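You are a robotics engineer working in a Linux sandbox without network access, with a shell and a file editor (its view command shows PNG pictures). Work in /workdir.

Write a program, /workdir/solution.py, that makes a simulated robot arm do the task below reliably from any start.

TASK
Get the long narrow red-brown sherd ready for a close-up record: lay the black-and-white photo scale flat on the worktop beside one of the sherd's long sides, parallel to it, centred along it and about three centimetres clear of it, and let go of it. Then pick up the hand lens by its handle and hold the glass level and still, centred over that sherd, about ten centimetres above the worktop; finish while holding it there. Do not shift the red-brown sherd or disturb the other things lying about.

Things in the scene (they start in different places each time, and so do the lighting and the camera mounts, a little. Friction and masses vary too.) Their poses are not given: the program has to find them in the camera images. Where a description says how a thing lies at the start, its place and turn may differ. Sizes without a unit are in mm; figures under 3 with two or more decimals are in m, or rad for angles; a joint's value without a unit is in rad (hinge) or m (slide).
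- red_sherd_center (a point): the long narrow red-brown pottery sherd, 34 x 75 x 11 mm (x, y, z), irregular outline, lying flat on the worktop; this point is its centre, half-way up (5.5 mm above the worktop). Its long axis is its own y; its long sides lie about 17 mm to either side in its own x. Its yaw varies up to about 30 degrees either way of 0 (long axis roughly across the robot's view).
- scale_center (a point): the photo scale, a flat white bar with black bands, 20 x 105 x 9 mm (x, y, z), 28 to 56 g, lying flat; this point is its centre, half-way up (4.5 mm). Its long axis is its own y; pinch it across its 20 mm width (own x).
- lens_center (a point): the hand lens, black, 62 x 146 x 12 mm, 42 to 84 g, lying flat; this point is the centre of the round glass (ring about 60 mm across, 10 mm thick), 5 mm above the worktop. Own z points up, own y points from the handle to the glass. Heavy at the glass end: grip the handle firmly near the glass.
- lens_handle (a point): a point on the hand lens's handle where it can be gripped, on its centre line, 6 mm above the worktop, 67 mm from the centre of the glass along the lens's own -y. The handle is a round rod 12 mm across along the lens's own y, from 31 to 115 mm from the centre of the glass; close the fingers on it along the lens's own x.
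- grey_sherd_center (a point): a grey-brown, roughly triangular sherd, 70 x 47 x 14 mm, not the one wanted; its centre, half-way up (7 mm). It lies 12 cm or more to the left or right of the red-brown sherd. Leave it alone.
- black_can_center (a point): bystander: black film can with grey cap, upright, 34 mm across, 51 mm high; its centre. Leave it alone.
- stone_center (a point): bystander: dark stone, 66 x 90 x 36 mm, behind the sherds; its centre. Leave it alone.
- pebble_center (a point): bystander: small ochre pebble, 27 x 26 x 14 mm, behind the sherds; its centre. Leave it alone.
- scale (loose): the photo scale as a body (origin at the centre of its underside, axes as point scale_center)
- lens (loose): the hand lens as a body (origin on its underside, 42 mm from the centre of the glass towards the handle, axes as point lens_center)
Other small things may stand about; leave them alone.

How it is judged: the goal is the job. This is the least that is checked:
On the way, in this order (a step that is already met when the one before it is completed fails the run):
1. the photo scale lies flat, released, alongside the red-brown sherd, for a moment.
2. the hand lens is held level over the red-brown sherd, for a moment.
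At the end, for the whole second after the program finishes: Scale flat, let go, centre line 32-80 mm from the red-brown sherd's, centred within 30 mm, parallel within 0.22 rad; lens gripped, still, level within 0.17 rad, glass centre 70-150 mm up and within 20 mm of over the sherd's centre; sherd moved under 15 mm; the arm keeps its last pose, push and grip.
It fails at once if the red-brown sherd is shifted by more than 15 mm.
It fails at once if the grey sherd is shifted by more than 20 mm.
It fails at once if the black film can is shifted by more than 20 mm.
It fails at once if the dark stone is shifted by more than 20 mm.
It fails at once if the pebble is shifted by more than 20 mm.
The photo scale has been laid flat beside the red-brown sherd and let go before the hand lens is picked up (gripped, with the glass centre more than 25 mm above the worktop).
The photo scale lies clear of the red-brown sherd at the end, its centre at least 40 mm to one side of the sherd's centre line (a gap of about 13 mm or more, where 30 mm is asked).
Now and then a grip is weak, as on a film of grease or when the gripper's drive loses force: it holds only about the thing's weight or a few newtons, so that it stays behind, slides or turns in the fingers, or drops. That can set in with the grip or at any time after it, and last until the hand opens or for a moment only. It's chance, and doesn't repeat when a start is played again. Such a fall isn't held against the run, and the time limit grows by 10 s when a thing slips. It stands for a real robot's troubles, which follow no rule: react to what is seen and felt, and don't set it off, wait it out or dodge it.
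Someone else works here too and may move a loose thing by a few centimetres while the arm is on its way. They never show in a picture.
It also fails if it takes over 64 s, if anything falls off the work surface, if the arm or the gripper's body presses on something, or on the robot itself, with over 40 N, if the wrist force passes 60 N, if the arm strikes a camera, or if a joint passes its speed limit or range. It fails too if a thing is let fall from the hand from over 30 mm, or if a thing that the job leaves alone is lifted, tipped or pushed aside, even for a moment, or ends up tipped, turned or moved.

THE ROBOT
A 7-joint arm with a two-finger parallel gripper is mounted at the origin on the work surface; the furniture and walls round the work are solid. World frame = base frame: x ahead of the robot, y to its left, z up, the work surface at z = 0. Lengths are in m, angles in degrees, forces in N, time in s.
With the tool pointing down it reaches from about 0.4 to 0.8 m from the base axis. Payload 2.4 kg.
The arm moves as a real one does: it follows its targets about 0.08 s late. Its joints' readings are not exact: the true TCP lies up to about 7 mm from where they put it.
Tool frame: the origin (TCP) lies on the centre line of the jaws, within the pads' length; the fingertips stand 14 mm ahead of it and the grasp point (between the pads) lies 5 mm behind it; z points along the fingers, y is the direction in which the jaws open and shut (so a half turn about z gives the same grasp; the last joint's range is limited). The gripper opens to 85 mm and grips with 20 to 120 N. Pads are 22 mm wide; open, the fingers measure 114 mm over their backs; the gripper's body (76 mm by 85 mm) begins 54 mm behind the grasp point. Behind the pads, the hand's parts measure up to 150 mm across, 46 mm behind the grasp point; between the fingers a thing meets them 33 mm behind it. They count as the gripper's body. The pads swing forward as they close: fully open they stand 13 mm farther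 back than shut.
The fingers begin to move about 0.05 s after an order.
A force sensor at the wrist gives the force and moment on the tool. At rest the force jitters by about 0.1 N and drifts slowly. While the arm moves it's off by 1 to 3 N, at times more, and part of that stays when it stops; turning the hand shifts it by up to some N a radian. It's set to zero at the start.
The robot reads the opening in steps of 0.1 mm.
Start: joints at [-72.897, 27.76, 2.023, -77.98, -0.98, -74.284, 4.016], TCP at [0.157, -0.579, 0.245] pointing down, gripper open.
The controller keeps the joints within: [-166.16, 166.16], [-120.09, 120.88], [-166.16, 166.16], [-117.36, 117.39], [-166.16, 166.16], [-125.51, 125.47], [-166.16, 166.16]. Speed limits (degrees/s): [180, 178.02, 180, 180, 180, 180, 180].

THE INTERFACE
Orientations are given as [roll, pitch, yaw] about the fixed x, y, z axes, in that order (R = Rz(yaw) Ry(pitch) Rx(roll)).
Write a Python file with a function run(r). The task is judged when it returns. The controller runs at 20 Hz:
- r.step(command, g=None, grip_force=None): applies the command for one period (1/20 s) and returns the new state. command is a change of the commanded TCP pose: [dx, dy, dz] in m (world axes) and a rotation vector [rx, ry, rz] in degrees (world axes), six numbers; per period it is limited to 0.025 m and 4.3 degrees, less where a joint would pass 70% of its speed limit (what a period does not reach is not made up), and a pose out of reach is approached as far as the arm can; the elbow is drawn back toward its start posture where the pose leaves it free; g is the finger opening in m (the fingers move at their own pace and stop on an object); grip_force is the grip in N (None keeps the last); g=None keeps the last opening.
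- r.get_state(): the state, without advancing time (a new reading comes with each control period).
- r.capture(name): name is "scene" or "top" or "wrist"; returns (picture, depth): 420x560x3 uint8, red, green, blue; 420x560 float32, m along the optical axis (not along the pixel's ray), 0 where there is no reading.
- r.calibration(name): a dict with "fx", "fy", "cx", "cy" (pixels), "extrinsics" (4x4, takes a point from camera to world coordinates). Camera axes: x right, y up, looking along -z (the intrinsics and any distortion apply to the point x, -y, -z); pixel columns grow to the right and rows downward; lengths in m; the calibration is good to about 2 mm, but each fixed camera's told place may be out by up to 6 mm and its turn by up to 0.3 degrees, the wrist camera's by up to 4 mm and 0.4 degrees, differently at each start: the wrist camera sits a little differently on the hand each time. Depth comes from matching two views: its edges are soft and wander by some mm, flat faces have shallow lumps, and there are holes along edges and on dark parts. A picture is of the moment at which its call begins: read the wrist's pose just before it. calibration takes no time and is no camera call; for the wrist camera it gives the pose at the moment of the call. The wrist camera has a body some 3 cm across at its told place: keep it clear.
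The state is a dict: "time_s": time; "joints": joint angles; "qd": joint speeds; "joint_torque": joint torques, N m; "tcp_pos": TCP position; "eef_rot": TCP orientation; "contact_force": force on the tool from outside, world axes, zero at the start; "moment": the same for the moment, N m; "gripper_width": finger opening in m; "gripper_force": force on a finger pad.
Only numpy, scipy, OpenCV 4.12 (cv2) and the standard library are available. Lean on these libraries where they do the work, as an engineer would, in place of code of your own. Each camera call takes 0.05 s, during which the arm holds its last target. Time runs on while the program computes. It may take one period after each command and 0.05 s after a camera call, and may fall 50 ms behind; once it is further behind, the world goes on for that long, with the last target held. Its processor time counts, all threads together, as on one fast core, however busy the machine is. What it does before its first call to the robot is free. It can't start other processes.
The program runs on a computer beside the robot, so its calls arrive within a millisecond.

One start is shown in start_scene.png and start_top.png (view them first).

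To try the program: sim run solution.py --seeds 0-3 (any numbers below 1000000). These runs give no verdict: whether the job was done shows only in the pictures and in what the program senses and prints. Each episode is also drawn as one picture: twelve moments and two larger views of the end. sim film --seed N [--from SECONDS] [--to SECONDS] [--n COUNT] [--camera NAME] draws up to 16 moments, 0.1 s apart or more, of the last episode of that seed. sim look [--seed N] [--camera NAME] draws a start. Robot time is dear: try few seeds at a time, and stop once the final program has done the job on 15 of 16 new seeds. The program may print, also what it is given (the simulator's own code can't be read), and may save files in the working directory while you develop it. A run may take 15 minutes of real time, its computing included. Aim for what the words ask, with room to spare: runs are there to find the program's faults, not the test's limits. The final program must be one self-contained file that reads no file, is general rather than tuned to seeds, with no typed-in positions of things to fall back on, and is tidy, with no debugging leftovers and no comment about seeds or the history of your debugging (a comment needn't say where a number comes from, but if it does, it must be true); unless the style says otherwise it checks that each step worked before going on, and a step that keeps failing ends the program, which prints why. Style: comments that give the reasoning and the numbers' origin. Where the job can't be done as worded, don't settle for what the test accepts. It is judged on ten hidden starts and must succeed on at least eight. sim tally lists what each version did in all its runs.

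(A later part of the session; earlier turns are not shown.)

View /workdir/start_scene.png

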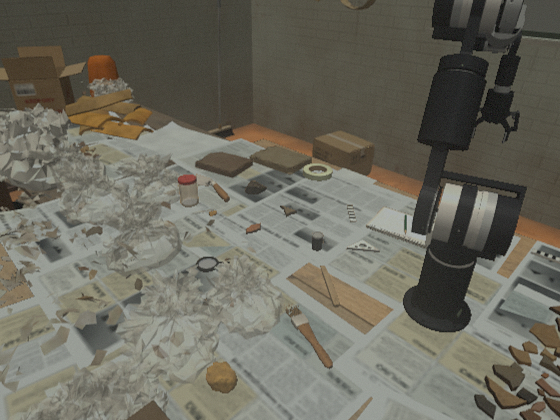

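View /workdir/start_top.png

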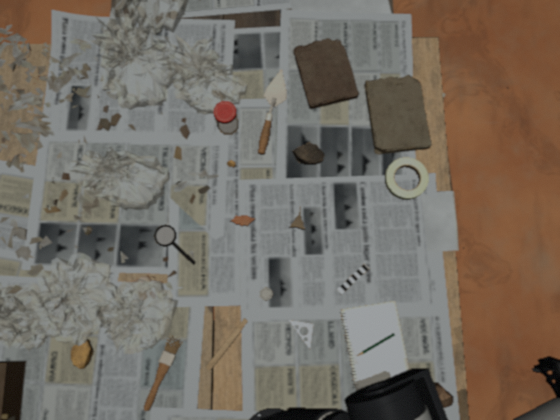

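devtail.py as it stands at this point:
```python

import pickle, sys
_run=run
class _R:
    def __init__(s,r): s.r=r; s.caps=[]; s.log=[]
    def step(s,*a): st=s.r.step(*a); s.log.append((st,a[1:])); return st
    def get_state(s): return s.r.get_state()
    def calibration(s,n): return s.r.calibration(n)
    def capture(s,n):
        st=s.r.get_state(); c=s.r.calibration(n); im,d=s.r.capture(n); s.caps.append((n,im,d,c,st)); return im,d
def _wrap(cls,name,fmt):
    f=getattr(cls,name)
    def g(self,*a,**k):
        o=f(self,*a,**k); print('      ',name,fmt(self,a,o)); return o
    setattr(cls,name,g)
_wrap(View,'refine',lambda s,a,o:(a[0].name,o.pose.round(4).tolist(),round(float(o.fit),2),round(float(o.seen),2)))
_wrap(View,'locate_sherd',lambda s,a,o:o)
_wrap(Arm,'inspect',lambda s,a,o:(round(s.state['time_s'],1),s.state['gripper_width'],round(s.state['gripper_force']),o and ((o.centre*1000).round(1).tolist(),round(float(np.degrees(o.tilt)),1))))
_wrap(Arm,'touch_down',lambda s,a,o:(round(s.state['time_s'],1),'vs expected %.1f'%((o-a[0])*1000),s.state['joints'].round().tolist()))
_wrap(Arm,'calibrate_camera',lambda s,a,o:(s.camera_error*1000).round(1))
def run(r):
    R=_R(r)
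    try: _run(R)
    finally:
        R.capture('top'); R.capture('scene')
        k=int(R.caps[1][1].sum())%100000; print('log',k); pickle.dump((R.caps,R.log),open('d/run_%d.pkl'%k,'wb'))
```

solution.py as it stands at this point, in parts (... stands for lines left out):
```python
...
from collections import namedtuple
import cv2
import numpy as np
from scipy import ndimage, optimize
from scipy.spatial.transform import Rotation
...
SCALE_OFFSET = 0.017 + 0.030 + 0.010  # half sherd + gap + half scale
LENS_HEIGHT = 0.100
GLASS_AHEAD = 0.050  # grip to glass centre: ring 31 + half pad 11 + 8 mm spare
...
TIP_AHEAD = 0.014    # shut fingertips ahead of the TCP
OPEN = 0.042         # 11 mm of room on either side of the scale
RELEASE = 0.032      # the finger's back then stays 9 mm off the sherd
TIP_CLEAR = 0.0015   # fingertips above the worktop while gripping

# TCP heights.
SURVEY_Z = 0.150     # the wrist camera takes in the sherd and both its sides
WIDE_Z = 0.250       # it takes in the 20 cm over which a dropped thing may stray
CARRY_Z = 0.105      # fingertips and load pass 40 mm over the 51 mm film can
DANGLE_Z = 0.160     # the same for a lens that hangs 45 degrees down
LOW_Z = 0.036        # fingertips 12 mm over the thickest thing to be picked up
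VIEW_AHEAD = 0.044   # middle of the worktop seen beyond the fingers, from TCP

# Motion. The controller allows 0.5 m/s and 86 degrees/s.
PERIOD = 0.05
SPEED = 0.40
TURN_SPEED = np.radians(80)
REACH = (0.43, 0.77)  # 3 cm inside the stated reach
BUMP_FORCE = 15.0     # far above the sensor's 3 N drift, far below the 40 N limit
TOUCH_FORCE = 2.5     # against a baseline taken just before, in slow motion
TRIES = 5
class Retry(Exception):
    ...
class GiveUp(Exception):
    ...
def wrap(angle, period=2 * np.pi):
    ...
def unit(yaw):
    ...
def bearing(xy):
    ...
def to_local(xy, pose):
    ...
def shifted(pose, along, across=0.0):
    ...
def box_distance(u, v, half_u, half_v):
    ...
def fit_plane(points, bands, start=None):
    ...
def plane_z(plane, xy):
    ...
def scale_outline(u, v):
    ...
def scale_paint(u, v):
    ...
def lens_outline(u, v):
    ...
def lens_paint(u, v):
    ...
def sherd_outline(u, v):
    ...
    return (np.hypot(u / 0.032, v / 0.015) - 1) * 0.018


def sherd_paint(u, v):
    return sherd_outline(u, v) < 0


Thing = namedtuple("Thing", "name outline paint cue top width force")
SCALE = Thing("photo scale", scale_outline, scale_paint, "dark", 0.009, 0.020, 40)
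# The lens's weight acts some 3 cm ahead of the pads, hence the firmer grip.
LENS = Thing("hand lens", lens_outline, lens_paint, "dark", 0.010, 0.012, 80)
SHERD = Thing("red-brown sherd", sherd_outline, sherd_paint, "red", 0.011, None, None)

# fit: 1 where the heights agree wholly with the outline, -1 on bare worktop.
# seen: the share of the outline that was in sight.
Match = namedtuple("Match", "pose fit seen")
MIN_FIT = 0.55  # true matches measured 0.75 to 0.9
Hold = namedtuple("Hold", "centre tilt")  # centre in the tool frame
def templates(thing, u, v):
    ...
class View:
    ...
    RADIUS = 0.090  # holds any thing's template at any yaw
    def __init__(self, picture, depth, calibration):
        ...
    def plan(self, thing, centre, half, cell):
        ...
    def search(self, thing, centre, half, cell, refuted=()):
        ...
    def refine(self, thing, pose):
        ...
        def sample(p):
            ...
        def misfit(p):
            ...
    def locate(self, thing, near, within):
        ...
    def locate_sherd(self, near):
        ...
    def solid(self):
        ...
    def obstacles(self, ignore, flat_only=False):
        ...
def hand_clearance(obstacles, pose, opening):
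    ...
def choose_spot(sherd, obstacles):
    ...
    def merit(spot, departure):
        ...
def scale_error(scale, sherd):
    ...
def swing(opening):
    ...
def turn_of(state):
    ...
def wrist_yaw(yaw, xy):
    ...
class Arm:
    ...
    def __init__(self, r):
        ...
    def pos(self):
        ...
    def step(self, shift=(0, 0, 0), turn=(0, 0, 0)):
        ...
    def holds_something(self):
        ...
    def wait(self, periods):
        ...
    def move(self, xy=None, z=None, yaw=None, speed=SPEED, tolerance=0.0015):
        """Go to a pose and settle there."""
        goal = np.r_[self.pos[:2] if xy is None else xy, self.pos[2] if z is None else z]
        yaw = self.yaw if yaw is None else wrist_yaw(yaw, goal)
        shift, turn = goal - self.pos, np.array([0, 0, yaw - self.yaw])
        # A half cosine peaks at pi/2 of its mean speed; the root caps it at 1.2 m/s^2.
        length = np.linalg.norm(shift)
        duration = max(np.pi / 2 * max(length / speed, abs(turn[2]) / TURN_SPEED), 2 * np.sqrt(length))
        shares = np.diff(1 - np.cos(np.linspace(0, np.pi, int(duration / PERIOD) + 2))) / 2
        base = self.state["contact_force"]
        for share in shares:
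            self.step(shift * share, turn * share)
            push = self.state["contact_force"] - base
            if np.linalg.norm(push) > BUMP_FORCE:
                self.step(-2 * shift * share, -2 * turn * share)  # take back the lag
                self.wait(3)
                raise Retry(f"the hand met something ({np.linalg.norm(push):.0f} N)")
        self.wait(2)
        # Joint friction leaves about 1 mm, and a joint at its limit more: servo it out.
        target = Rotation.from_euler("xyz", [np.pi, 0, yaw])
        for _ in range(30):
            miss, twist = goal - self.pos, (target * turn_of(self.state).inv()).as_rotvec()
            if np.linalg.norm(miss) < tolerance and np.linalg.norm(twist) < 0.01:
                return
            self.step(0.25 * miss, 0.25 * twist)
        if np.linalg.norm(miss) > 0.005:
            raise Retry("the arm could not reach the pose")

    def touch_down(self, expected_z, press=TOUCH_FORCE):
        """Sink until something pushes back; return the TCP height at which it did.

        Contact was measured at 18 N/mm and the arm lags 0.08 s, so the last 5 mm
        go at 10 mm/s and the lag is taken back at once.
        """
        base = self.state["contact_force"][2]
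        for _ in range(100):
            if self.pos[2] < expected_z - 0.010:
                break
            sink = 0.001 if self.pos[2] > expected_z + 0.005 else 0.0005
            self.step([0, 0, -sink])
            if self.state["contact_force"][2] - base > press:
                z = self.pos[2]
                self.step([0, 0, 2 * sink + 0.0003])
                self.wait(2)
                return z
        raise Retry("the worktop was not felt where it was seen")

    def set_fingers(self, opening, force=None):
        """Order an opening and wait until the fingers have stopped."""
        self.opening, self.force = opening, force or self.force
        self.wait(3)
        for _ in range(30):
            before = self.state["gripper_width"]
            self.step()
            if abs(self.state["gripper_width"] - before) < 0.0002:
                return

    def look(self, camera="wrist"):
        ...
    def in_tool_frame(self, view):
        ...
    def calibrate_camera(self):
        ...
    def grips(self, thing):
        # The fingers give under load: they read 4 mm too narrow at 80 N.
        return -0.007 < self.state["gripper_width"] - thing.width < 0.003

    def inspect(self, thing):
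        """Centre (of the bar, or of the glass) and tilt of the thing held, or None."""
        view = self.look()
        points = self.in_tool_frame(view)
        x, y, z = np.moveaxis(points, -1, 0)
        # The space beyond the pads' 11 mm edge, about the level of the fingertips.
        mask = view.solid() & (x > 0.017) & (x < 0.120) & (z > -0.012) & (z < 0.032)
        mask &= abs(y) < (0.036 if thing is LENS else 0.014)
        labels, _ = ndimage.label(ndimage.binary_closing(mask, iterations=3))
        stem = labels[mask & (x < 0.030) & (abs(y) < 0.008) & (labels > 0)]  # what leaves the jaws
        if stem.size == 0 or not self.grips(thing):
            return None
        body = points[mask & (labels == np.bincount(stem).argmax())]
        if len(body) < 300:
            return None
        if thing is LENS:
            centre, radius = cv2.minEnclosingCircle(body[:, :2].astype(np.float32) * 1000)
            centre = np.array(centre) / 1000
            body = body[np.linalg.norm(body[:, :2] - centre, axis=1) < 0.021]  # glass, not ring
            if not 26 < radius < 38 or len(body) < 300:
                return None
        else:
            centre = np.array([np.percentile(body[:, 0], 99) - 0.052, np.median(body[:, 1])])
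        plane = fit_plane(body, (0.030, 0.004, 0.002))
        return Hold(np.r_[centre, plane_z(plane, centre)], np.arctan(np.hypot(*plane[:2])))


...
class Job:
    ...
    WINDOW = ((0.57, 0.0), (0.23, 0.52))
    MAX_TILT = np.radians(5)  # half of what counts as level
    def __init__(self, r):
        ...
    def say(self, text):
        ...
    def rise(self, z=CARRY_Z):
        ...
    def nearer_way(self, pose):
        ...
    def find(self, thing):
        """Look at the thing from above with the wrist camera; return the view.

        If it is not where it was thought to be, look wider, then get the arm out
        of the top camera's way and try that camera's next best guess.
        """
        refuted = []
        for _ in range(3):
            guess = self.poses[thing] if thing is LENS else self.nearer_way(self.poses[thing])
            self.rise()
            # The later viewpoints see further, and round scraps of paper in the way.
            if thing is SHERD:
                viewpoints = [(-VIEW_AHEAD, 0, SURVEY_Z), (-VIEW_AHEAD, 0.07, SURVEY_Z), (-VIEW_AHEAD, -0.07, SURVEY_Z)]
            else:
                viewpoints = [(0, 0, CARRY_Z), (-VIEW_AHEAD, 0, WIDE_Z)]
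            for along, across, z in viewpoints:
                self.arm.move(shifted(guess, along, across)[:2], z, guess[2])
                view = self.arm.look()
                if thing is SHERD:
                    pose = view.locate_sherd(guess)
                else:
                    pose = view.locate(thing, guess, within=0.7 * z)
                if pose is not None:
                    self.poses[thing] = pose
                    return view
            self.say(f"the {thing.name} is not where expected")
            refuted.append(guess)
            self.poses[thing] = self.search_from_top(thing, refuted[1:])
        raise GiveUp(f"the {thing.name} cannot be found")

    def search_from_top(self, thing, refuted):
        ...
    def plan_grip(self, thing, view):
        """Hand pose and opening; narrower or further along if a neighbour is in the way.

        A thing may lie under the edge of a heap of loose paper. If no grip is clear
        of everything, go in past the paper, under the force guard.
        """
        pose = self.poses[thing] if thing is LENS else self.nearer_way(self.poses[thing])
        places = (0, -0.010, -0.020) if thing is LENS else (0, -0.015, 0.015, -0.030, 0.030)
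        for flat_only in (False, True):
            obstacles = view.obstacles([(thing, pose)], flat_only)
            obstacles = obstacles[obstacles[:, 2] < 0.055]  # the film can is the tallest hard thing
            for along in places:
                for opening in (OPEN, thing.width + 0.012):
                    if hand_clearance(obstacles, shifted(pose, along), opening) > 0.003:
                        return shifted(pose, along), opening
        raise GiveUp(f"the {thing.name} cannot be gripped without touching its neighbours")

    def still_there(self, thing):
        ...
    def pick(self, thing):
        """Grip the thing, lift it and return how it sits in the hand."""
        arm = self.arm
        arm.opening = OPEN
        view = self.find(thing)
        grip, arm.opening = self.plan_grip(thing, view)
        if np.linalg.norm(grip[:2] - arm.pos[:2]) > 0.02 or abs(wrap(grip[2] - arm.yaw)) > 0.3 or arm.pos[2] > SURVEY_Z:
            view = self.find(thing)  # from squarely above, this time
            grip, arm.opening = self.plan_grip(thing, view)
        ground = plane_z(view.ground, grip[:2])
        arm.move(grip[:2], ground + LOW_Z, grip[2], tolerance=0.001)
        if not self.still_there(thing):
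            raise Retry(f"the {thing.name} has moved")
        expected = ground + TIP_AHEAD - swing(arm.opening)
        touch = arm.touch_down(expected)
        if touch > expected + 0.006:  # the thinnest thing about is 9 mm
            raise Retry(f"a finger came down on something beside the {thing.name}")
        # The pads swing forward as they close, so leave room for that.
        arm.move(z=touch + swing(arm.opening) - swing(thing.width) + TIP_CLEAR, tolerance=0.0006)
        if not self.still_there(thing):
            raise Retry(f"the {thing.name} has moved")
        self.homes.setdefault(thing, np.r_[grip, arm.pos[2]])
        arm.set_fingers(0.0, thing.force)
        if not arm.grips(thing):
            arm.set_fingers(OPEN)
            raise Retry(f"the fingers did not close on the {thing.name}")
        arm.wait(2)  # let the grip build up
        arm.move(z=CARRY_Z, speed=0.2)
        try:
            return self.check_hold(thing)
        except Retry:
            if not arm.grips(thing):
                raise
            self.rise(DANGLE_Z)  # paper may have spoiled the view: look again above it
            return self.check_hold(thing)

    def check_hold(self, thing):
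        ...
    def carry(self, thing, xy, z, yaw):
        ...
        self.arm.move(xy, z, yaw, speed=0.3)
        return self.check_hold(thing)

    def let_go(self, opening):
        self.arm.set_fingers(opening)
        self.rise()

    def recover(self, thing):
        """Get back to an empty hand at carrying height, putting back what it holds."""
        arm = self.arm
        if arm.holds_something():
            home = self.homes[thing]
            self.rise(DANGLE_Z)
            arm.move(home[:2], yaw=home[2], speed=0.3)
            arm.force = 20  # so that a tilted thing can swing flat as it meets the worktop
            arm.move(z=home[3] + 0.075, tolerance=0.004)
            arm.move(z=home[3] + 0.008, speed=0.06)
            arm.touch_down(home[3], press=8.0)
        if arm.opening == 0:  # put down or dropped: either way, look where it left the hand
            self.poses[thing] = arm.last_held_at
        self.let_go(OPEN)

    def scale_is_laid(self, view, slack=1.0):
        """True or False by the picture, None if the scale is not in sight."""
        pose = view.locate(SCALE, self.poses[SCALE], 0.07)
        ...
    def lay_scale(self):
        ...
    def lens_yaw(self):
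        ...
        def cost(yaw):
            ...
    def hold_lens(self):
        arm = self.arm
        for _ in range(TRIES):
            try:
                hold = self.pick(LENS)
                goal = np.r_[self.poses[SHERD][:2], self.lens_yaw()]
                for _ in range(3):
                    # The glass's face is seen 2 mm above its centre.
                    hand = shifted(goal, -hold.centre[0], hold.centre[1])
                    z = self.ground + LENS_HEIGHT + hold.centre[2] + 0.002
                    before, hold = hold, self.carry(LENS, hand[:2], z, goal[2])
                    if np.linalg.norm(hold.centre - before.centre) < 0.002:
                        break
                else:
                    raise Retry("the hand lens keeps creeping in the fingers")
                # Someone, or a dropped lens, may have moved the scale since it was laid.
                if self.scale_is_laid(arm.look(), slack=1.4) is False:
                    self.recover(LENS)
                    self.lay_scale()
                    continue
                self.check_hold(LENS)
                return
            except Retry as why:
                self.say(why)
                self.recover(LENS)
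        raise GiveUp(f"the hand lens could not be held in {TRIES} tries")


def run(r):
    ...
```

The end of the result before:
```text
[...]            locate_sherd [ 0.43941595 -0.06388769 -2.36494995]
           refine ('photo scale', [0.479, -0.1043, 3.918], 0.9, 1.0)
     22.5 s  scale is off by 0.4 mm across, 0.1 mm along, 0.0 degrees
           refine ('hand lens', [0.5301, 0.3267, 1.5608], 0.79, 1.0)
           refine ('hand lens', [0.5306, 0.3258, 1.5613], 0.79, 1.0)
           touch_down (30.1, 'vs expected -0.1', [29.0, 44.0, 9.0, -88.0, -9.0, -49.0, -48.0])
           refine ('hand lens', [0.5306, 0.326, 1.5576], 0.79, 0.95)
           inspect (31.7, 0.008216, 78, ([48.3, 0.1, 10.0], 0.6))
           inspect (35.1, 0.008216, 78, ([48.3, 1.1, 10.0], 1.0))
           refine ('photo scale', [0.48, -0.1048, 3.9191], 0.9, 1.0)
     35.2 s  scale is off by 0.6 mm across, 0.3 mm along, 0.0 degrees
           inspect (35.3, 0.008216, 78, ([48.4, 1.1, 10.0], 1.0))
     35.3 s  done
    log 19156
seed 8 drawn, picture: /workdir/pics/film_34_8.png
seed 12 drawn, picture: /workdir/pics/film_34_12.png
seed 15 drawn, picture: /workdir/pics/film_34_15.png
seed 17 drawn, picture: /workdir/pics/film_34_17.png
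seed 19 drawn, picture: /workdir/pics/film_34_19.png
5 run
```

```bash
cd /workdir; cat > e4.py <<'E'
exec(open('ed.py').read())
between("        # The space beyond the pads","        labels, _ = ndimage.label(ndimage.binary_closing(mask",'''        # About the level of the fingertips: the space beyond the pads' 11 mm edge and,
        # for the bar, the strip between the pads, which doubles the base for its tilt.
        if thing is LENS:
            space = (x > 0.017) & (abs(y) < 0.036)
        else:
            space = (x > -0.030) & (abs(y) < np.where(x > 0.017, 0.014, 0.006))
        mask = view.solid() & space & (x < 0.120) & (z > -0.012) & (z < 0.032)
''')
rep("np.median(body[:, 1])])","np.median(body[body[:, 0] > 0.012, 1])])")
rep('''        else:
            centre = np.array([np.perc''','''        elif (body[:, 0] > 0.017).sum() < 50:  # it has slid back out of sight
            return None
        else:
            centre = np.array([np.perc''')
between("        places = (0, -0.010","            obstacles = view.obs",'''        for flat_only in (False, True):
            # Shifts stay small for paper's sake, and leave enough of the bar in the camera's sight.
            places = [0, -0.012] + [0.012] * (thing is SCALE) + [-0.024] * flat_only
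''')
rep('''        return -0.007 < self.state["gripper_width"] - thing.width < 0.003''','''        return (-0.007 < self.state["gripper_width"] - thing.width < 0.003
                and self.state["gripper_force"] > 2)''')
rep('''        base = self.state["contact_force"]
        for share''','''        base, loaded = self.state["contact_force"], self.holds_something()
        for share''')
rep('''N)")
        self.wait(2)''','''N)")
            if loaded and not self.holds_something():
                for fade in (0.75, 0.5, 0.25, 0, 0, 0):
                    self.step(fade * shift * share, fade * turn * share)
                raise Retry("the load has slipped out of the fingers")
        self.wait(2)''')
between("        if arm.holds_something():\n            home","        if arm.opening == 0:  #",'''        if arm.holds_something():
            home = self.homes[thing]
            try:
                self.rise(DANGLE_Z)
                arm.move(home[:2], yaw=home[2], speed=0.3)
                arm.move(z=home[3] + 0.075, tolerance=0.004)
                arm.force = 20  # so that a tilted thing can swing flat as it meets the worktop
                arm.move(z=home[3] + 0.008, speed=0.06)
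                arm.touch_down(home[3], press=8.0)
            except Retry as why:
                self.say(why)
                # Low down, it rests on the worktop; higher up, opening would drop it.
                if arm.holds_something() and arm.pos[2] > home[3] + 0.075:
                    raise GiveUp(f"the {thing.name} could not be put back")
''')
open('solution.py','w').write(s)
E
python3 e4.py
sed -i "s/pickle.dump((R.caps,R.log)/pickle.dump((R.caps[:2]+R.caps[2:][-26:],R.log)/" devtail.py
cat > inj.py <<'E'

# fault injection: loosen the fingers at a chosen phase
_step=_R.step; F=dict(mode=None,n=0,done=False,t=None)
def step(s,cmd,g,f):
    st=s.r.get_state(); lens=f==80 and g==0; sc=f==40 and g==0
    if F['mode'] is None: F['mode']=MODE
    m=F['mode']
    if not F['done']:
        on=(sc if m=='sdrop' else (lens or F['t'] is not None and g==0))
        if on and st['tcp_pos'][2]>.1: F['n']+=1
        if F['t'] is None and F['n']>N: F['t']=st['time_s']; print('INJECT',m,F['t'],st['tcp_pos'])
        if F['t'] is not None:
            dt=st['time_s']-F['t']
            if g>0: F['done']=True
            elif m in('sdrop','ldrop'):
                if dt<.45: g=.03
                else: F['done']=True
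            elif m=='tilt': g=G
            elif m=='tiltmoment':
                if dt<.6: g=G
                else: F['done']=True
    return _step(s,cmd,g,f)
_R.step=step
E
mk(){ (cat solution.py devtail.py; echo "MODE='$1';N=$2;G=$3"; cat inj.py) > dev_$1.py; }
mk tilt 20 0.0119; mk ldrop 52 0; mk sdrop 25 0; cat solution.py devtail.py > dev.py
(sim run dev.py --seeds 17; sim run dev_tilt.py --seeds 1; sim run dev_ldrop.py --seeds 1;sim run dev_sdrop.py --seeds 0) | grep -v -e refine -e locate_sh -e calibrate
```

```text
seed 17: ran (29.69 s, 0.79 s of it while the program computed)
  peaks (forces smoothed over 0.04 s; joint_speed as a share of its limit): {'wrist_N': 9.86, 'joint_speed': 0.47}
  printed:
           touch_down (8.1, 'vs expected -0.8', [31.0, 41.0, 4.0, -94.0, -3.0, -45.0, 116.0])
           inspect (9.7, 0.018407999999999997, 41, ([0.6, -0.2, 7.0], 0.5))
           inspect (11.9, 0.018407999999999997, 41, ([0.6, -0.0, 7.0], 0.4))
           touch_down (14.2, 'vs expected -1.6', [1.0, 48.0, 0.0, -79.0, -0.0, -53.0, 118.0])
     16.1 s  scale is off by 0.6 mm across, 0.4 mm along, 0.3 degrees
           touch_down (24.3, 'vs expected -1.2', [-36.0, 38.0, 9.0, -99.0, -8.0, -43.0, -153.0])
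           inspect (25.9, 0.00832, 78, ([49.2, 0.3, 8.6], 1.0))
           inspect (28.0, 0.00832, 78, ([49.3, 0.3, 8.7], 1.0))
     28.1 s  scale is off by 0.4 mm across, 1.0 mm along, 0.2 degrees
           inspect (28.2, 0.00832, 78, ([49.3, -0.4, 8.7], 0.9))
     28.2 s  done
    log 47188
seed 17 drawn, picture: /workdir/pics/film_35_17.png
1 run
seed 1: ran (43.6 s, 1.15 s of it while the program computed)
  peaks (forces smoothed over 0.04 s; joint_speed as a share of its limit): {'wrist_N': 36.11, 'joint_speed': 0.54}
  printed:
           touch_down (7.4, 'vs expected -0.1', [-26.0, 49.0, 9.0, -78.0, -8.0, -54.0, -12.0])
           inspect (9.0, 0.018407999999999997, 41, ([-1.0, 0.0, 8.0], 0.7))
           inspect (10.4, 0.018407999999999997, 41, ([-0.9, 0.1, 8.0], 0.6))
           touch_down (12.5, 'vs expected -0.9', [-5.0, 43.0, -3.0, -90.0, 2.0, -47.0, 54.0])
     14.3 s  scale is off by 0.1 mm across, 0.3 mm along, 0.2 degrees
           touch_down (22.1, 'vs expected -0.3', [19.0, 41.0, 8.0, -93.0, -7.0, -46.0, -139.0])
           inspect (23.8, 0.008216, 78, ([49.5, 0.4, 10.1], 0.9))
    INJECT tilt 24.75 [0.59649187 0.07775367 0.10687659]
           inspect (26.0, 0.011855999999999998, 2, None)
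     26.0 s  the hand lens has slipped
     30.1 s  the hand met something (37 N)
           touch_down (37.6, 'vs expected 0.1', [37.0, 40.0, -10.0, -99.0, 9.0, -42.0, 33.0])
           inspect (39.2, 0.008424, 78, ([49.2, 1.1, 9.0], 1.9))
           inspect (41.9, 0.008424, 78, ([49.4, 0.4, 9.1], 1.9))
     42.0 s  scale is off by 0.1 mm across, 0.3 mm along, 0.4 degrees
           inspect (42.1, 0.008424, 78, ([49.4, 0.9, 9.1], 1.8))
     42.1 s  done
    log 53677
seed 1 drawn, picture: /workdir/pics/film_36_1.png
1 run
seed 1: ran (33.17 s, 0.92 s of it while the program computed)
  peaks (forces smoothed over 0.04 s; joint_speed as a share of its limit): {'wrist_N': 10.75, 'joint_speed': 0.54}
  printed:
           touch_down (7.4, 'vs expected -0.1', [-26.0, 49.0, 9.0, -78.0, -8.0, -54.0, -12.0])
           inspect (9.0, 0.018407999999999997, 41, ([-1.3, 0.1, 8.0], 0.8))
           inspect (10.4, 0.018407999999999997, 41, ([-1.3, 0.3, 8.0], 0.7))
           touch_down (12.4, 'vs expected -0.9', [-5.0, 43.0, -3.0, -90.0, 2.0, -47.0, 54.0])
     14.2 s  scale is off by 0.3 mm across, 0.0 mm along, 0.1 degrees
           touch_down (22.1, 'vs expected -0.3', [19.0, 41.0, 8.0, -93.0, -7.0, -46.0, -139.0])
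     23.5 s  the load has slipped out of the fingers
           touch_down (27.6, 'vs expected -0.0', [24.0, 42.0, 2.0, -92.0, -1.0, -46.0, -144.0])
           inspect (29.3, 0.008216, 78, ([49.4, -0.1, 10.1], 1.0))
           inspect (31.5, 0.008216, 78, ([49.5, -0.1, 10.2], 0.8))
     31.5 s  scale is off by 0.4 mm across, 0.5 mm along, 0.2 degrees
           inspect (31.7, 0.008216, 78, ([49.5, -0.1, 10.2], 0.8))
     31.7 s  done
    log 53677
seed 1 drawn, picture: /workdir/pics/film_37_1.png
1 run
seed 0: ran (35.73 s, 1.07 s of it while the program computed)
  peaks (forces smoothed over 0.04 s; joint_speed as a share of its limit): {'wrist_N': 10.8, 'joint_speed': 0.36}
  printed:
           touch_down (10.2, 'vs expected -0.5', [31.0, 41.0, 9.0, -93.0, -8.0, -46.0, -15.0])
           inspect (11.8, 0.01924, 20, ([-0.8, -0.2, 8.0], 1.0))
    INJECT sdrop 12.9917 [0.59554813 0.12119343 0.10384502]
           inspect (13.7, 0.0, 0, None)
     13.7 s  the photo scale has slipped
           touch_down (18.3, 'vs expected -0.2', [9.0, 45.0, 2.0, -85.0, -2.0, -50.0, -47.0])
           inspect (20.1, 0.019552, 11, ([-1.4, -0.1, 8.0], 0.7))
           inspect (20.8, 0.019552, 11, ([-1.4, -0.2, 8.0], 0.5))
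           touch_down (23.4, 'vs expected -4.5', [6.0, 46.0, 2.0, -83.0, -2.0, -51.0, -53.0])
     25.2 s  scale is off by 1.7 mm across, 9.4 mm along, 0.7 degrees
           touch_down (30.1, 'vs expected -0.5', [-30.0, 42.0, 0.0, -92.0, -0.0, -46.0, -104.0])
           inspect (31.9, 0.008216, 78, ([49.2, 1.3, 10.0], 1.2))
           inspect (34.0, 0.008216, 78, ([48.6, 0.2, 10.0], 0.9))
     34.1 s  scale is off by 2.5 mm across, 8.3 mm along, 0.6 degrees
           inspect (34.3, 0.008216, 78, ([48.5, 0.4, 10.0], 1.1))
     34.3 s  done
    log 54496
seed 0 drawn, picture: /workdir/pics/film_38_0.png
1 run
```

```bash
cd /workdir; cat solution.py devtail.py > /dev/null; (cat solution.py devtail.py | sed "s/d\/run_%d/d\/tilt_%d/"; echo "MODE='tilt';N=20;G=0.0119"; cat inj.py) > dev_tilt.py; sim run dev_tilt.py --seeds 1 | grep -v -e refine -e locate_sh; sim film --seed 1 --from 25.5 --to 32 --n 12 --camera wrist
python3 -c "
import pickle,glob
caps,log=pickle.load(open(glob.glob('d/tilt_*')[0],'rb'))
for s,a in log:
    if 28.3<s['time_s']<31.5: print(round(s['time_s'],2),s['tcp_pos'].round(4),s['contact_force'].round(1),round(s['gripper_width'],4),round(s['gripper_force']),a)"
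```

```text
seed 1: ran (43.6 s, 1.1 s of it while the program computed)
  peaks (forces smoothed over 0.04 s; joint_speed as a share of its limit): {'wrist_N': 32.12, 'joint_speed': 0.54}
  printed:
           calibrate_camera [-1.8 -2.9  0.5]
           touch_down (7.3, 'vs expected -0.1', [-26.0, 49.0, 9.0, -78.0, -8.0, -54.0, -12.0])
           inspect (8.9, 0.018407999999999997, 41, ([-1.1, 0.1, 8.0], 0.8))
           inspect (10.3, 0.018407999999999997, 41, ([-1.0, 0.2, 8.0], 0.7))
           touch_down (12.4, 'vs expected -0.9', [-5.0, 43.0, -3.0, -90.0, 2.0, -47.0, 54.0])
     14.2 s  scale is off by 0.2 mm across, 0.4 mm along, 0.1 degrees
           touch_down (22.1, 'vs expected -0.3', [19.0, 41.0, 8.0, -93.0, -7.0, -46.0, -139.0])
           inspect (23.8, 0.008216, 78, ([49.4, -0.1, 10.1], 0.9))
    INJECT tilt 24.7 [0.59660738 0.07794962 0.1068705 ]
           inspect (25.9, 0.011855999999999998, 2, None)
     25.9 s  the hand lens has slipped
     30.1 s  the hand met something (34 N)
           touch_down (37.6, 'vs expected 0.1', [37.0, 40.0, -10.0, -99.0, 9.0, -42.0, 33.0])
           inspect (39.2, 0.008424, 78, ([49.3, 1.5, 9.0], 1.9))
           inspect (41.9, 0.008424, 78, ([49.5, 0.7, 9.1], 1.8))
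     42.0 s  scale is off by 0.1 mm across, 0.1 mm along, 0.2 degrees
           inspect (42.1, 0.008424, 78, ([49.5, 0.4, 9.0], 1.8))
     42.1 s  done
    log 53677
seed 1 drawn, picture: /workdir/pics/film_39_1.png
1 run
picture: /workdir/pics/part_0_1.png
28.35 [0.5501 0.2137 0.1608] [-1.3  0.9 -0.8] 0.0119 2 (0.0119, 80)
28.4 [0.5489 0.217  0.1608] [-1.7  0.7 -0.8] 0.0119 2 (0.0119, 80)
28.45 [0.5479 0.2194 0.1608] [-1.7  0.8 -0.7] 0.0119 2 (0.0119, 80)
28.5 [0.5476 0.2209 0.1607] [-1.5  1.2 -0.4] 0.0119 2 (0.0119, 80)
28.55 [0.5478 0.2211 0.1608] [-1.7  0.7 -0.6] 0.0119 2 (0.0119, 80)
28.6 [0.5481 0.2207 0.1608] [-1.5  0.6 -0.6] 0.0119 2 (0.0119, 80)
28.65 [0.5484 0.2199 0.161 ] [-1.9  0.3 -0.6] 0.0119 2 (0.0119, 80)
28.7 [0.5489 0.2193 0.1616] [-1.7  0.4 -0.9] 0.0119 2 (0.0119, 80)
28.75 [0.5495 0.219  0.1623] [-1.6  0.5 -0.4] 0.0119 2 (0.0119, 80)
28.8 [0.5499 0.219  0.1628] [-1.5  0.7 -0.1] 0.0119 2 (0.0119, 80)
28.85 [0.5499 0.2192 0.1624] [-2.3  0.2 -0.1] 0.0119 2 (0.0119, 80)
28.9 [0.5508 0.2197 0.1603] [-1.5  0.6  1. ] 0.0119 2 (0.0119, 80)
28.95 [0.5516 0.2202 0.1551] [-1.6  0.9  1.1] 0.0119 2 (0.0119, 80)
29.0 [0.5514 0.2202 0.147 ] [-0.9  1.1  0.8] 0.0119 2 (0.0119, 80)
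29.05 [0.5508 0.2201 0.137 ] [-1.1  0.8 -0.7] 0.0119 2 (0.0119, 80)
29.1 [0.5503 0.2199 0.1262] [-1.4  0.6 -1.1] 0.0119 2 (0.0119, 80)
29.15 [0.5498 0.2198 0.1155] [-1.7  0.7 -1.1] 0.0119 2 (0.0119, 80)
29.2 [0.5494 0.2197 0.1058] [-2.1  0.9 -1.5] 0.0119 2 (0.0119, 80)
29.25 [0.5492 0.2196 0.098 ] [-2.4  1.1  2.3] 0.0119 2 (0.0119, 80)
29.3 [0.5492 0.2195 0.0926] [-2.2  0.8  2.4] 0.0119 2 (0.0119, 80)
29.35 [0.5493 0.2194 0.0899] [-1.8  0.8  2.9] 0.0119 2 (0.0119, 80)
29.4 [0.5494 0.2195 0.0894] [-1.8  0.9  2.7] 0.0119 2 (0.0119, 80)
29.45 [0.5493 0.2195 0.0895] [-1.8  0.7  2.4] 0.0119 2 (0.0119, 20)
29.5 [0.5492 0.2195 0.0895] [-1.8  0.8  2. ] 0.0119 2 (0.0119, 20)
29.55 [0.5493 0.2196 0.0895] [-1.8  0.7  1.7] 0.0119 2 (0.0119, 20)
29.6 [0.5494 0.2196 0.0895] [-1.7  0.6  1.5] 0.0119 2 (0.0119, 20)
29.65 [0.5496 0.2197 0.0893] [-1.9  0.5  3.6] 0.0119 2 (0.0119, 20)
29.7 [0.5499 0.2197 0.0888] [-1.8  0.5  4.2] 0.0119 2 (0.0119, 20)
29.75 [0.5502 0.2198 0.0877] [-2.   0.3  5. ] 0.012 2 (0.0119, 20)
29.8 [0.5505 0.2199 0.0863] [-2.3  0.2  5.3] 0.012 2 (0.0119, 20)
29.85 [0.5507 0.2199 0.0846] [-1.8  0.2  6.1] 0.012 3 (0.0119, 20)
29.9 [0.5512 0.2199 0.0835] [-5.4  0.3 36.7] 0.012 3 (0.0119, 20)
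29.95 [0.5517 0.2199 0.0833] [-5.5  0.7 31.6] 0.012 4 (0.0119, 20)
30.0 [0.5515 0.22   0.0835] [-2.7  0.1 15.3] 0.012 3 (0.0119, 20)
30.05 [0.5513 0.2199 0.0837] [-2.2  0.1 14.6] 0.012 3 (0.0119, 20)
30.1 [0.5512 0.2199 0.0837] [-1.7  0.5 13.8] 0.012 3 (0.0119, 20)
30.15 [0.5511 0.2198 0.0837] [-1.2  0.5 12.3] 0.012 3 (0.042, 20)
30.2 [0.5508 0.22   0.0837] [-2.5  1.  12.2] 0.0178 0 (0.042, 20)
30.25 [0.5507 0.2201 0.0838] [-2.3  1.1 11.3] 0.0252 0 (0.042, 20)
30.3 [0.5506 0.2201 0.0838] [-2.2  1.1 10.8] 0.0327 0 (0.042, 20)
30.35 [0.5505 0.2201 0.0838] [-2.2  1.  10.9] 0.0401 0 (0.042, 20)
30.4 [0.5505 0.2201 0.0838] [-2.2  1.1 10.7] 0.0419 0 (0.042, 20)
30.45 [0.5506 0.2201 0.0838] [-2.2  1.1 10.7] 0.042 0 (0.042, 20)
30.5 [0.5505 0.2201 0.0838] [-1.9  1.   9. ] 0.042 0 (0.042, 20)
30.55 [0.5499 0.2199 0.0839] [-1.6  1.   4.3] 0.042 0 (0.042, 20)
30.6 [0.5487 0.2195 0.0849] [-1.3  0.7 -0.7] 0.042 0 (0.042, 20)
30.65 [0.5478 0.2191 0.0882] [-2.   0.9 -0.3] 0.042 0 (0.042, 20)
30.7 [0.548  0.2192 0.0935] [-2.1  0.5 -0.1] 0.042 0 (0.042, 20)
30.75 [0.549  0.2195 0.0992] [-2.4  0.5  0.5] 0.042 0 (0.042, 20)
30.8 [0.55   0.2199 0.1032] [-1.6  0.3  1.6] 0.042 0 (0.042, 20)
30.85 [0.5503 0.2201 0.1047] [-1.6  0.6  0.8] 0.042 0 (0.042, 20)
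30.9 [0.5501 0.22   0.1047] [-1.8  0.6 -0.2] 0.042 0 (0.042, 20)
30.95 [0.5499 0.2198 0.1047] [-1.7  0.6 -0.2] 0.042 0 (0.042, 20)
31.0 [0.5501 0.2196 0.1047] [-1.6  0.5  0. ] 0.042 0 (0.042, 20)
31.05 [0.5504 0.2195 0.1047] [-1.6  0.7 -0. ] 0.042 0 (0.042, 20)
31.29 [0.5503 0.2194 0.1042] [-1.6  0.6  0.2] 0.042 0 (0.042, 20)
31.34 [0.5502 0.2195 0.1041] [-1.8  0.6  0.1] 0.042 0 (0.042, 20)
31.39 [0.5502 0.2196 0.1041] [-1.7  0.8  0.3] 0.042 0 (0.042, 20)
31.44 [0.5501 0.2196 0.1041] [-1.7  0.7  0.5] 0.042 0 (0.042, 20)
31.49 [0.5499 0.2196 0.1041] [-1.7  0.7  0.1] 0.042 0 (0.042, 20)
```

View /workdir/pics/part_0_1.png

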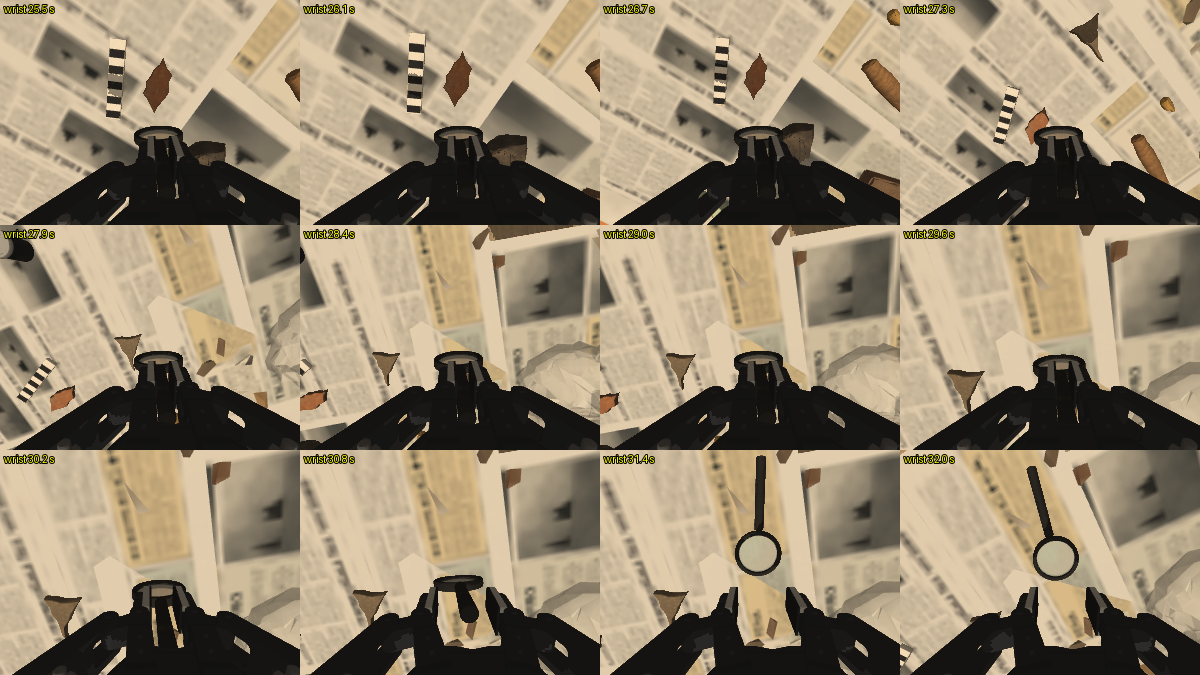

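```bash
cd /workdir; cat > e5.py <<'E'
exec(open('ed.py').read())
between("CARRY_Z = 0.105 ","LOW_Z =",'''CARRY_Z = 0.115      # the scale clears the 51 mm film can even if it swings upright
DANGLE_Z = 0.160     # the same for the lens, which was seen to hang 95 mm below the TCP
''')
rep("def touch_down(self, expected_z, press=TOUCH_FORCE):","def touch_down(self, expected_z):")
rep("- base > press:","- base > TOUCH_FORCE:")
rep("for _ in range(100):","for _ in range(150):")
rep('''    def set_fingers(''','''    def swing_down(self, height, radius):
        """Lay flat a tilted load whose far end, `radius` from the grip, is on the worktop.

        The hand draws back and sinks on an arc about that end, at 40 mm/s, and stops
        3 mm short. Going straight down would jam a steep load against the palm.
        """
        radius = max(radius, height)
        first, last = np.arcsin(height / radius), np.arcsin(0.003 / radius)
        angles = np.arange(first, last, -0.002 / radius)
        base = self.state["contact_force"]
        for forward, up in radius * np.diff(np.c_[-np.cos(angles), np.sin(angles)], axis=0):
            self.step(np.r_[forward * unit(self.yaw), up])
            if np.linalg.norm(self.state["contact_force"] - base) > BUMP_FORCE:
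                self.step([0, 0, -2 * up])
                break
        self.wait(2)

    def set_fingers(''')
rep('''        arm.move(z=CARRY_Z, speed=0.2)
''','''        arm.move(z=DANGLE_Z if thing is LENS else CARRY_Z, speed=0.2)
''')
between("    def recover(","        if arm.opening == 0:  #",'''    def put_back(self, thing):
        """Set a badly held thing down where it was first picked up."""
        arm, home = self.arm, self.homes[thing]
        self.rise(DANGLE_Z)
        hold = arm.inspect(thing)
        tilt = np.radians(75) if hold is None else hold.tilt  # a steep one cannot be measured
        # Start ahead by as much as the hand will draw back while the thing swings flat.
        arm.move(shifted(home, thing.lever * (1 - np.cos(tilt)))[:2], yaw=home[2], speed=0.3)
        arm.move(z=home[3] + thing.lever * np.sin(tilt) + 0.020, speed=0.15)
        arm.force = 20  # the least there is, so that it can turn in the fingers
        height = arm.touch_down(home[3]) - home[3]
        if height > 0.005:
            arm.swing_down(height, thing.lever)

    def recover(self, thing):
        """Get back to an empty hand at carrying height, putting back what it holds."""
        arm = self.arm
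        if arm.holds_something():
            try:
                self.put_back(thing)
            except Retry as why:
                self.say(why)
                if arm.holds_something():  # opening now could drop it from a height
                    self.put_back(thing)
''')
rep("cue top width force\")","cue top width force lever\")  # lever: grip to far end")
rep("0.020, 40)","0.020, 40, 0.0525)")
rep("0.012, 80)","0.012, 80, GLASS_AHEAD + 0.031)")
rep("None, None)","None, None, None)")
between("                for _ in range(3):\n                    # The glass","                # Someone, or",'''                hold = self.carry(LENS, shifted(goal, -hold.centre[0], hold.centre[1])[:2], DANGLE_Z, goal[2])
                for _ in range(3):
                    # The glass's face is seen 2 mm above its centre.
                    z = self.ground + LENS_HEIGHT + hold.centre[2] + 0.002
                    hand = shifted(goal, -hold.centre[0], hold.centre[1])
                    before, hold = hold, self.carry(LENS, hand[:2], z, goal[2])
                    if np.linalg.norm(hold.centre - before.centre) < 0.003:
                        break
                else:
                    raise Retry("the hand lens keeps creeping in the fingers")
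''')
open('solution.py','w').write(s)
E
python3 e5.py
mk(){ (cat solution.py devtail.py; echo "MODE='$1';N=$2;G=$3"; cat inj.py) > dev_$1.py; }
mk tilt 30 0.0119; mk tiltmoment 30 0.0119; mk ldrop 68 0
(sim run dev_tilt.py --seeds 1; sim run dev_tiltmoment.py --seeds 0; sim run dev_ldrop.py --seeds 1) | grep -v -e refine -e locate_sh -e calibrate
```

```text
seed 1: ran (44.52 s, 0.92 s of it while the program computed)
  peaks (forces smoothed over 0.04 s; joint_speed as a share of its limit): {'wrist_N': 10.3, 'joint_speed': 0.54}
  printed:
           touch_down (7.4, 'vs expected -0.1', [-26.0, 49.0, 9.0, -78.0, -8.0, -54.0, -12.0])
           inspect (9.1, 0.018407999999999997, 41, ([-0.9, 0.1, 8.1], 0.8))
           inspect (10.5, 0.018407999999999997, 41, ([-0.9, 0.2, 8.1], 0.7))
           touch_down (12.6, 'vs expected -1.1', [-5.0, 43.0, -2.0, -91.0, 2.0, -47.0, 54.0])
     14.4 s  scale is off by 0.2 mm across, 0.8 mm along, 0.0 degrees
           touch_down (22.3, 'vs expected -0.2', [20.0, 41.0, 8.0, -93.0, -7.0, -46.0, -139.0])
           inspect (24.4, 0.008216, 78, ([49.3, 1.0, 10.1], 1.0))
    INJECT tilt 25.4833 [0.60556658 0.04934832 0.15948428]
           inspect (26.4, 0.011855999999999998, 2, None)
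     26.4 s  the hand lens has slipped
           inspect (26.5, 0.011855999999999998, 2, None)
           touch_down (30.1, 'vs expected 90.0', [27.0, 29.0, 3.0, -98.0, -2.0, -52.0, -140.0])
           touch_down (38.0, 'vs expected 0.0', [23.0, 45.0, 2.0, -87.0, -2.0, -49.0, -146.0])
           inspect (40.2, 0.008216, 78, ([49.3, 0.6, 10.2], 0.9))
           inspect (42.2, 0.008216, 78, ([49.4, 0.2, 10.3], 0.9))
           inspect (42.9, 0.008216, 78, ([49.4, 0.4, 10.3], 0.8))
     42.9 s  scale is off by 0.2 mm across, 0.3 mm along, 0.2 degrees
           inspect (43.1, 0.008216, 78, ([49.3, 1.0, 10.3], 1.0))
     43.1 s  done
    log 53677
seed 1 drawn, picture: /workdir/pics/film_40_1.png
1 run
seed 0: ran (55.98 s, 1.57 s of it while the program computed)
  peaks (forces smoothed over 0.04 s; joint_speed as a share of its limit): {'wrist_N': 24.98, 'joint_speed': 0.74}
  printed:
           touch_down (10.2, 'vs expected -0.6', [31.0, 41.0, 9.0, -93.0, -8.0, -46.0, -15.0])
           inspect (11.9, 0.018407999999999997, 41, ([-1.0, -0.2, 8.0], 0.7))
           inspect (13.7, 0.018407999999999997, 41, ([-1.0, 0.3, 8.1], 0.9))
           touch_down (15.9, 'vs expected -1.0', [6.0, 46.0, 2.0, -84.0, -2.0, -51.0, -53.0])
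     17.9 s  scale is off by 0.5 mm across, 9.7 mm along, 0.4 degrees
           touch_down (22.7, 'vs expected -0.5', [-30.0, 42.0, 0.0, -92.0, -0.0, -46.0, -104.0])
           inspect (24.9, 0.008216, 78, ([48.1, 1.8, 10.0], 1.9))
    INJECT tiltmoment 25.8833 [ 0.5816482  -0.19648619  0.15977831]
           inspect (27.0, 0.00988, 78, None)
     27.0 s  the hand lens has slipped
           inspect (27.1, 0.00988, 78, None)
           touch_down (30.3, 'vs expected 90.1', [-22.0, 33.0, -3.0, -92.0, 2.0, -55.0, -100.0])
     33.1 s  the hand lens is not where expected
     42.2 s  the arm could not reach the pose
     46.1 s  the arm could not reach the pose
     50.4 s  the arm could not reach the pose
     54.4 s  the arm could not reach the pose
     54.6 s  stopped: the hand lens could not be held in 5 tries
    log 54496
seed 0 drawn, picture: /workdir/pics/film_41_0.png
1 run
seed 1: ran (28.81 s, 0.81 s of it while the program computed)
  peaks (forces smoothed over 0.04 s; joint_speed as a share of its limit): {'wrist_N': 10.57, 'joint_speed': 0.54}
  printed:
           touch_down (7.4, 'vs expected -0.1', [-26.0, 49.0, 9.0, -78.0, -8.0, -54.0, -12.0])
           inspect (9.1, 0.018407999999999997, 41, ([-1.3, 0.1, 8.1], 0.7))
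           inspect (10.5, 0.018407999999999997, 41, ([-1.2, 0.2, 8.1], 0.6))
           touch_down (12.6, 'vs expected -1.1', [-5.0, 43.0, -2.0, -90.0, 2.0, -47.0, 54.0])
     14.4 s  scale is off by 0.2 mm across, 0.3 mm along, 0.0 degrees
           touch_down (22.3, 'vs expected -0.2', [20.0, 41.0, 8.0, -93.0, -7.0, -46.0, -139.0])
           inspect (24.4, 0.008216, 78, ([49.4, 0.8, 10.1], 0.9))
           inspect (26.4, 0.008216, 78, ([49.2, 0.3, 10.2], 0.8))
           inspect (27.1, 0.008216, 78, ([49.3, 0.4, 10.1], 0.8))
     27.2 s  scale is off by 0.2 mm across, 0.3 mm along, 0.0 degrees
           inspect (27.4, 0.008216, 78, ([49.4, 0.6, 10.1], 0.9))
     27.4 s  done
    log 53677
seed 1 drawn, picture: /workdir/pics/film_42_1.png
1 run
```

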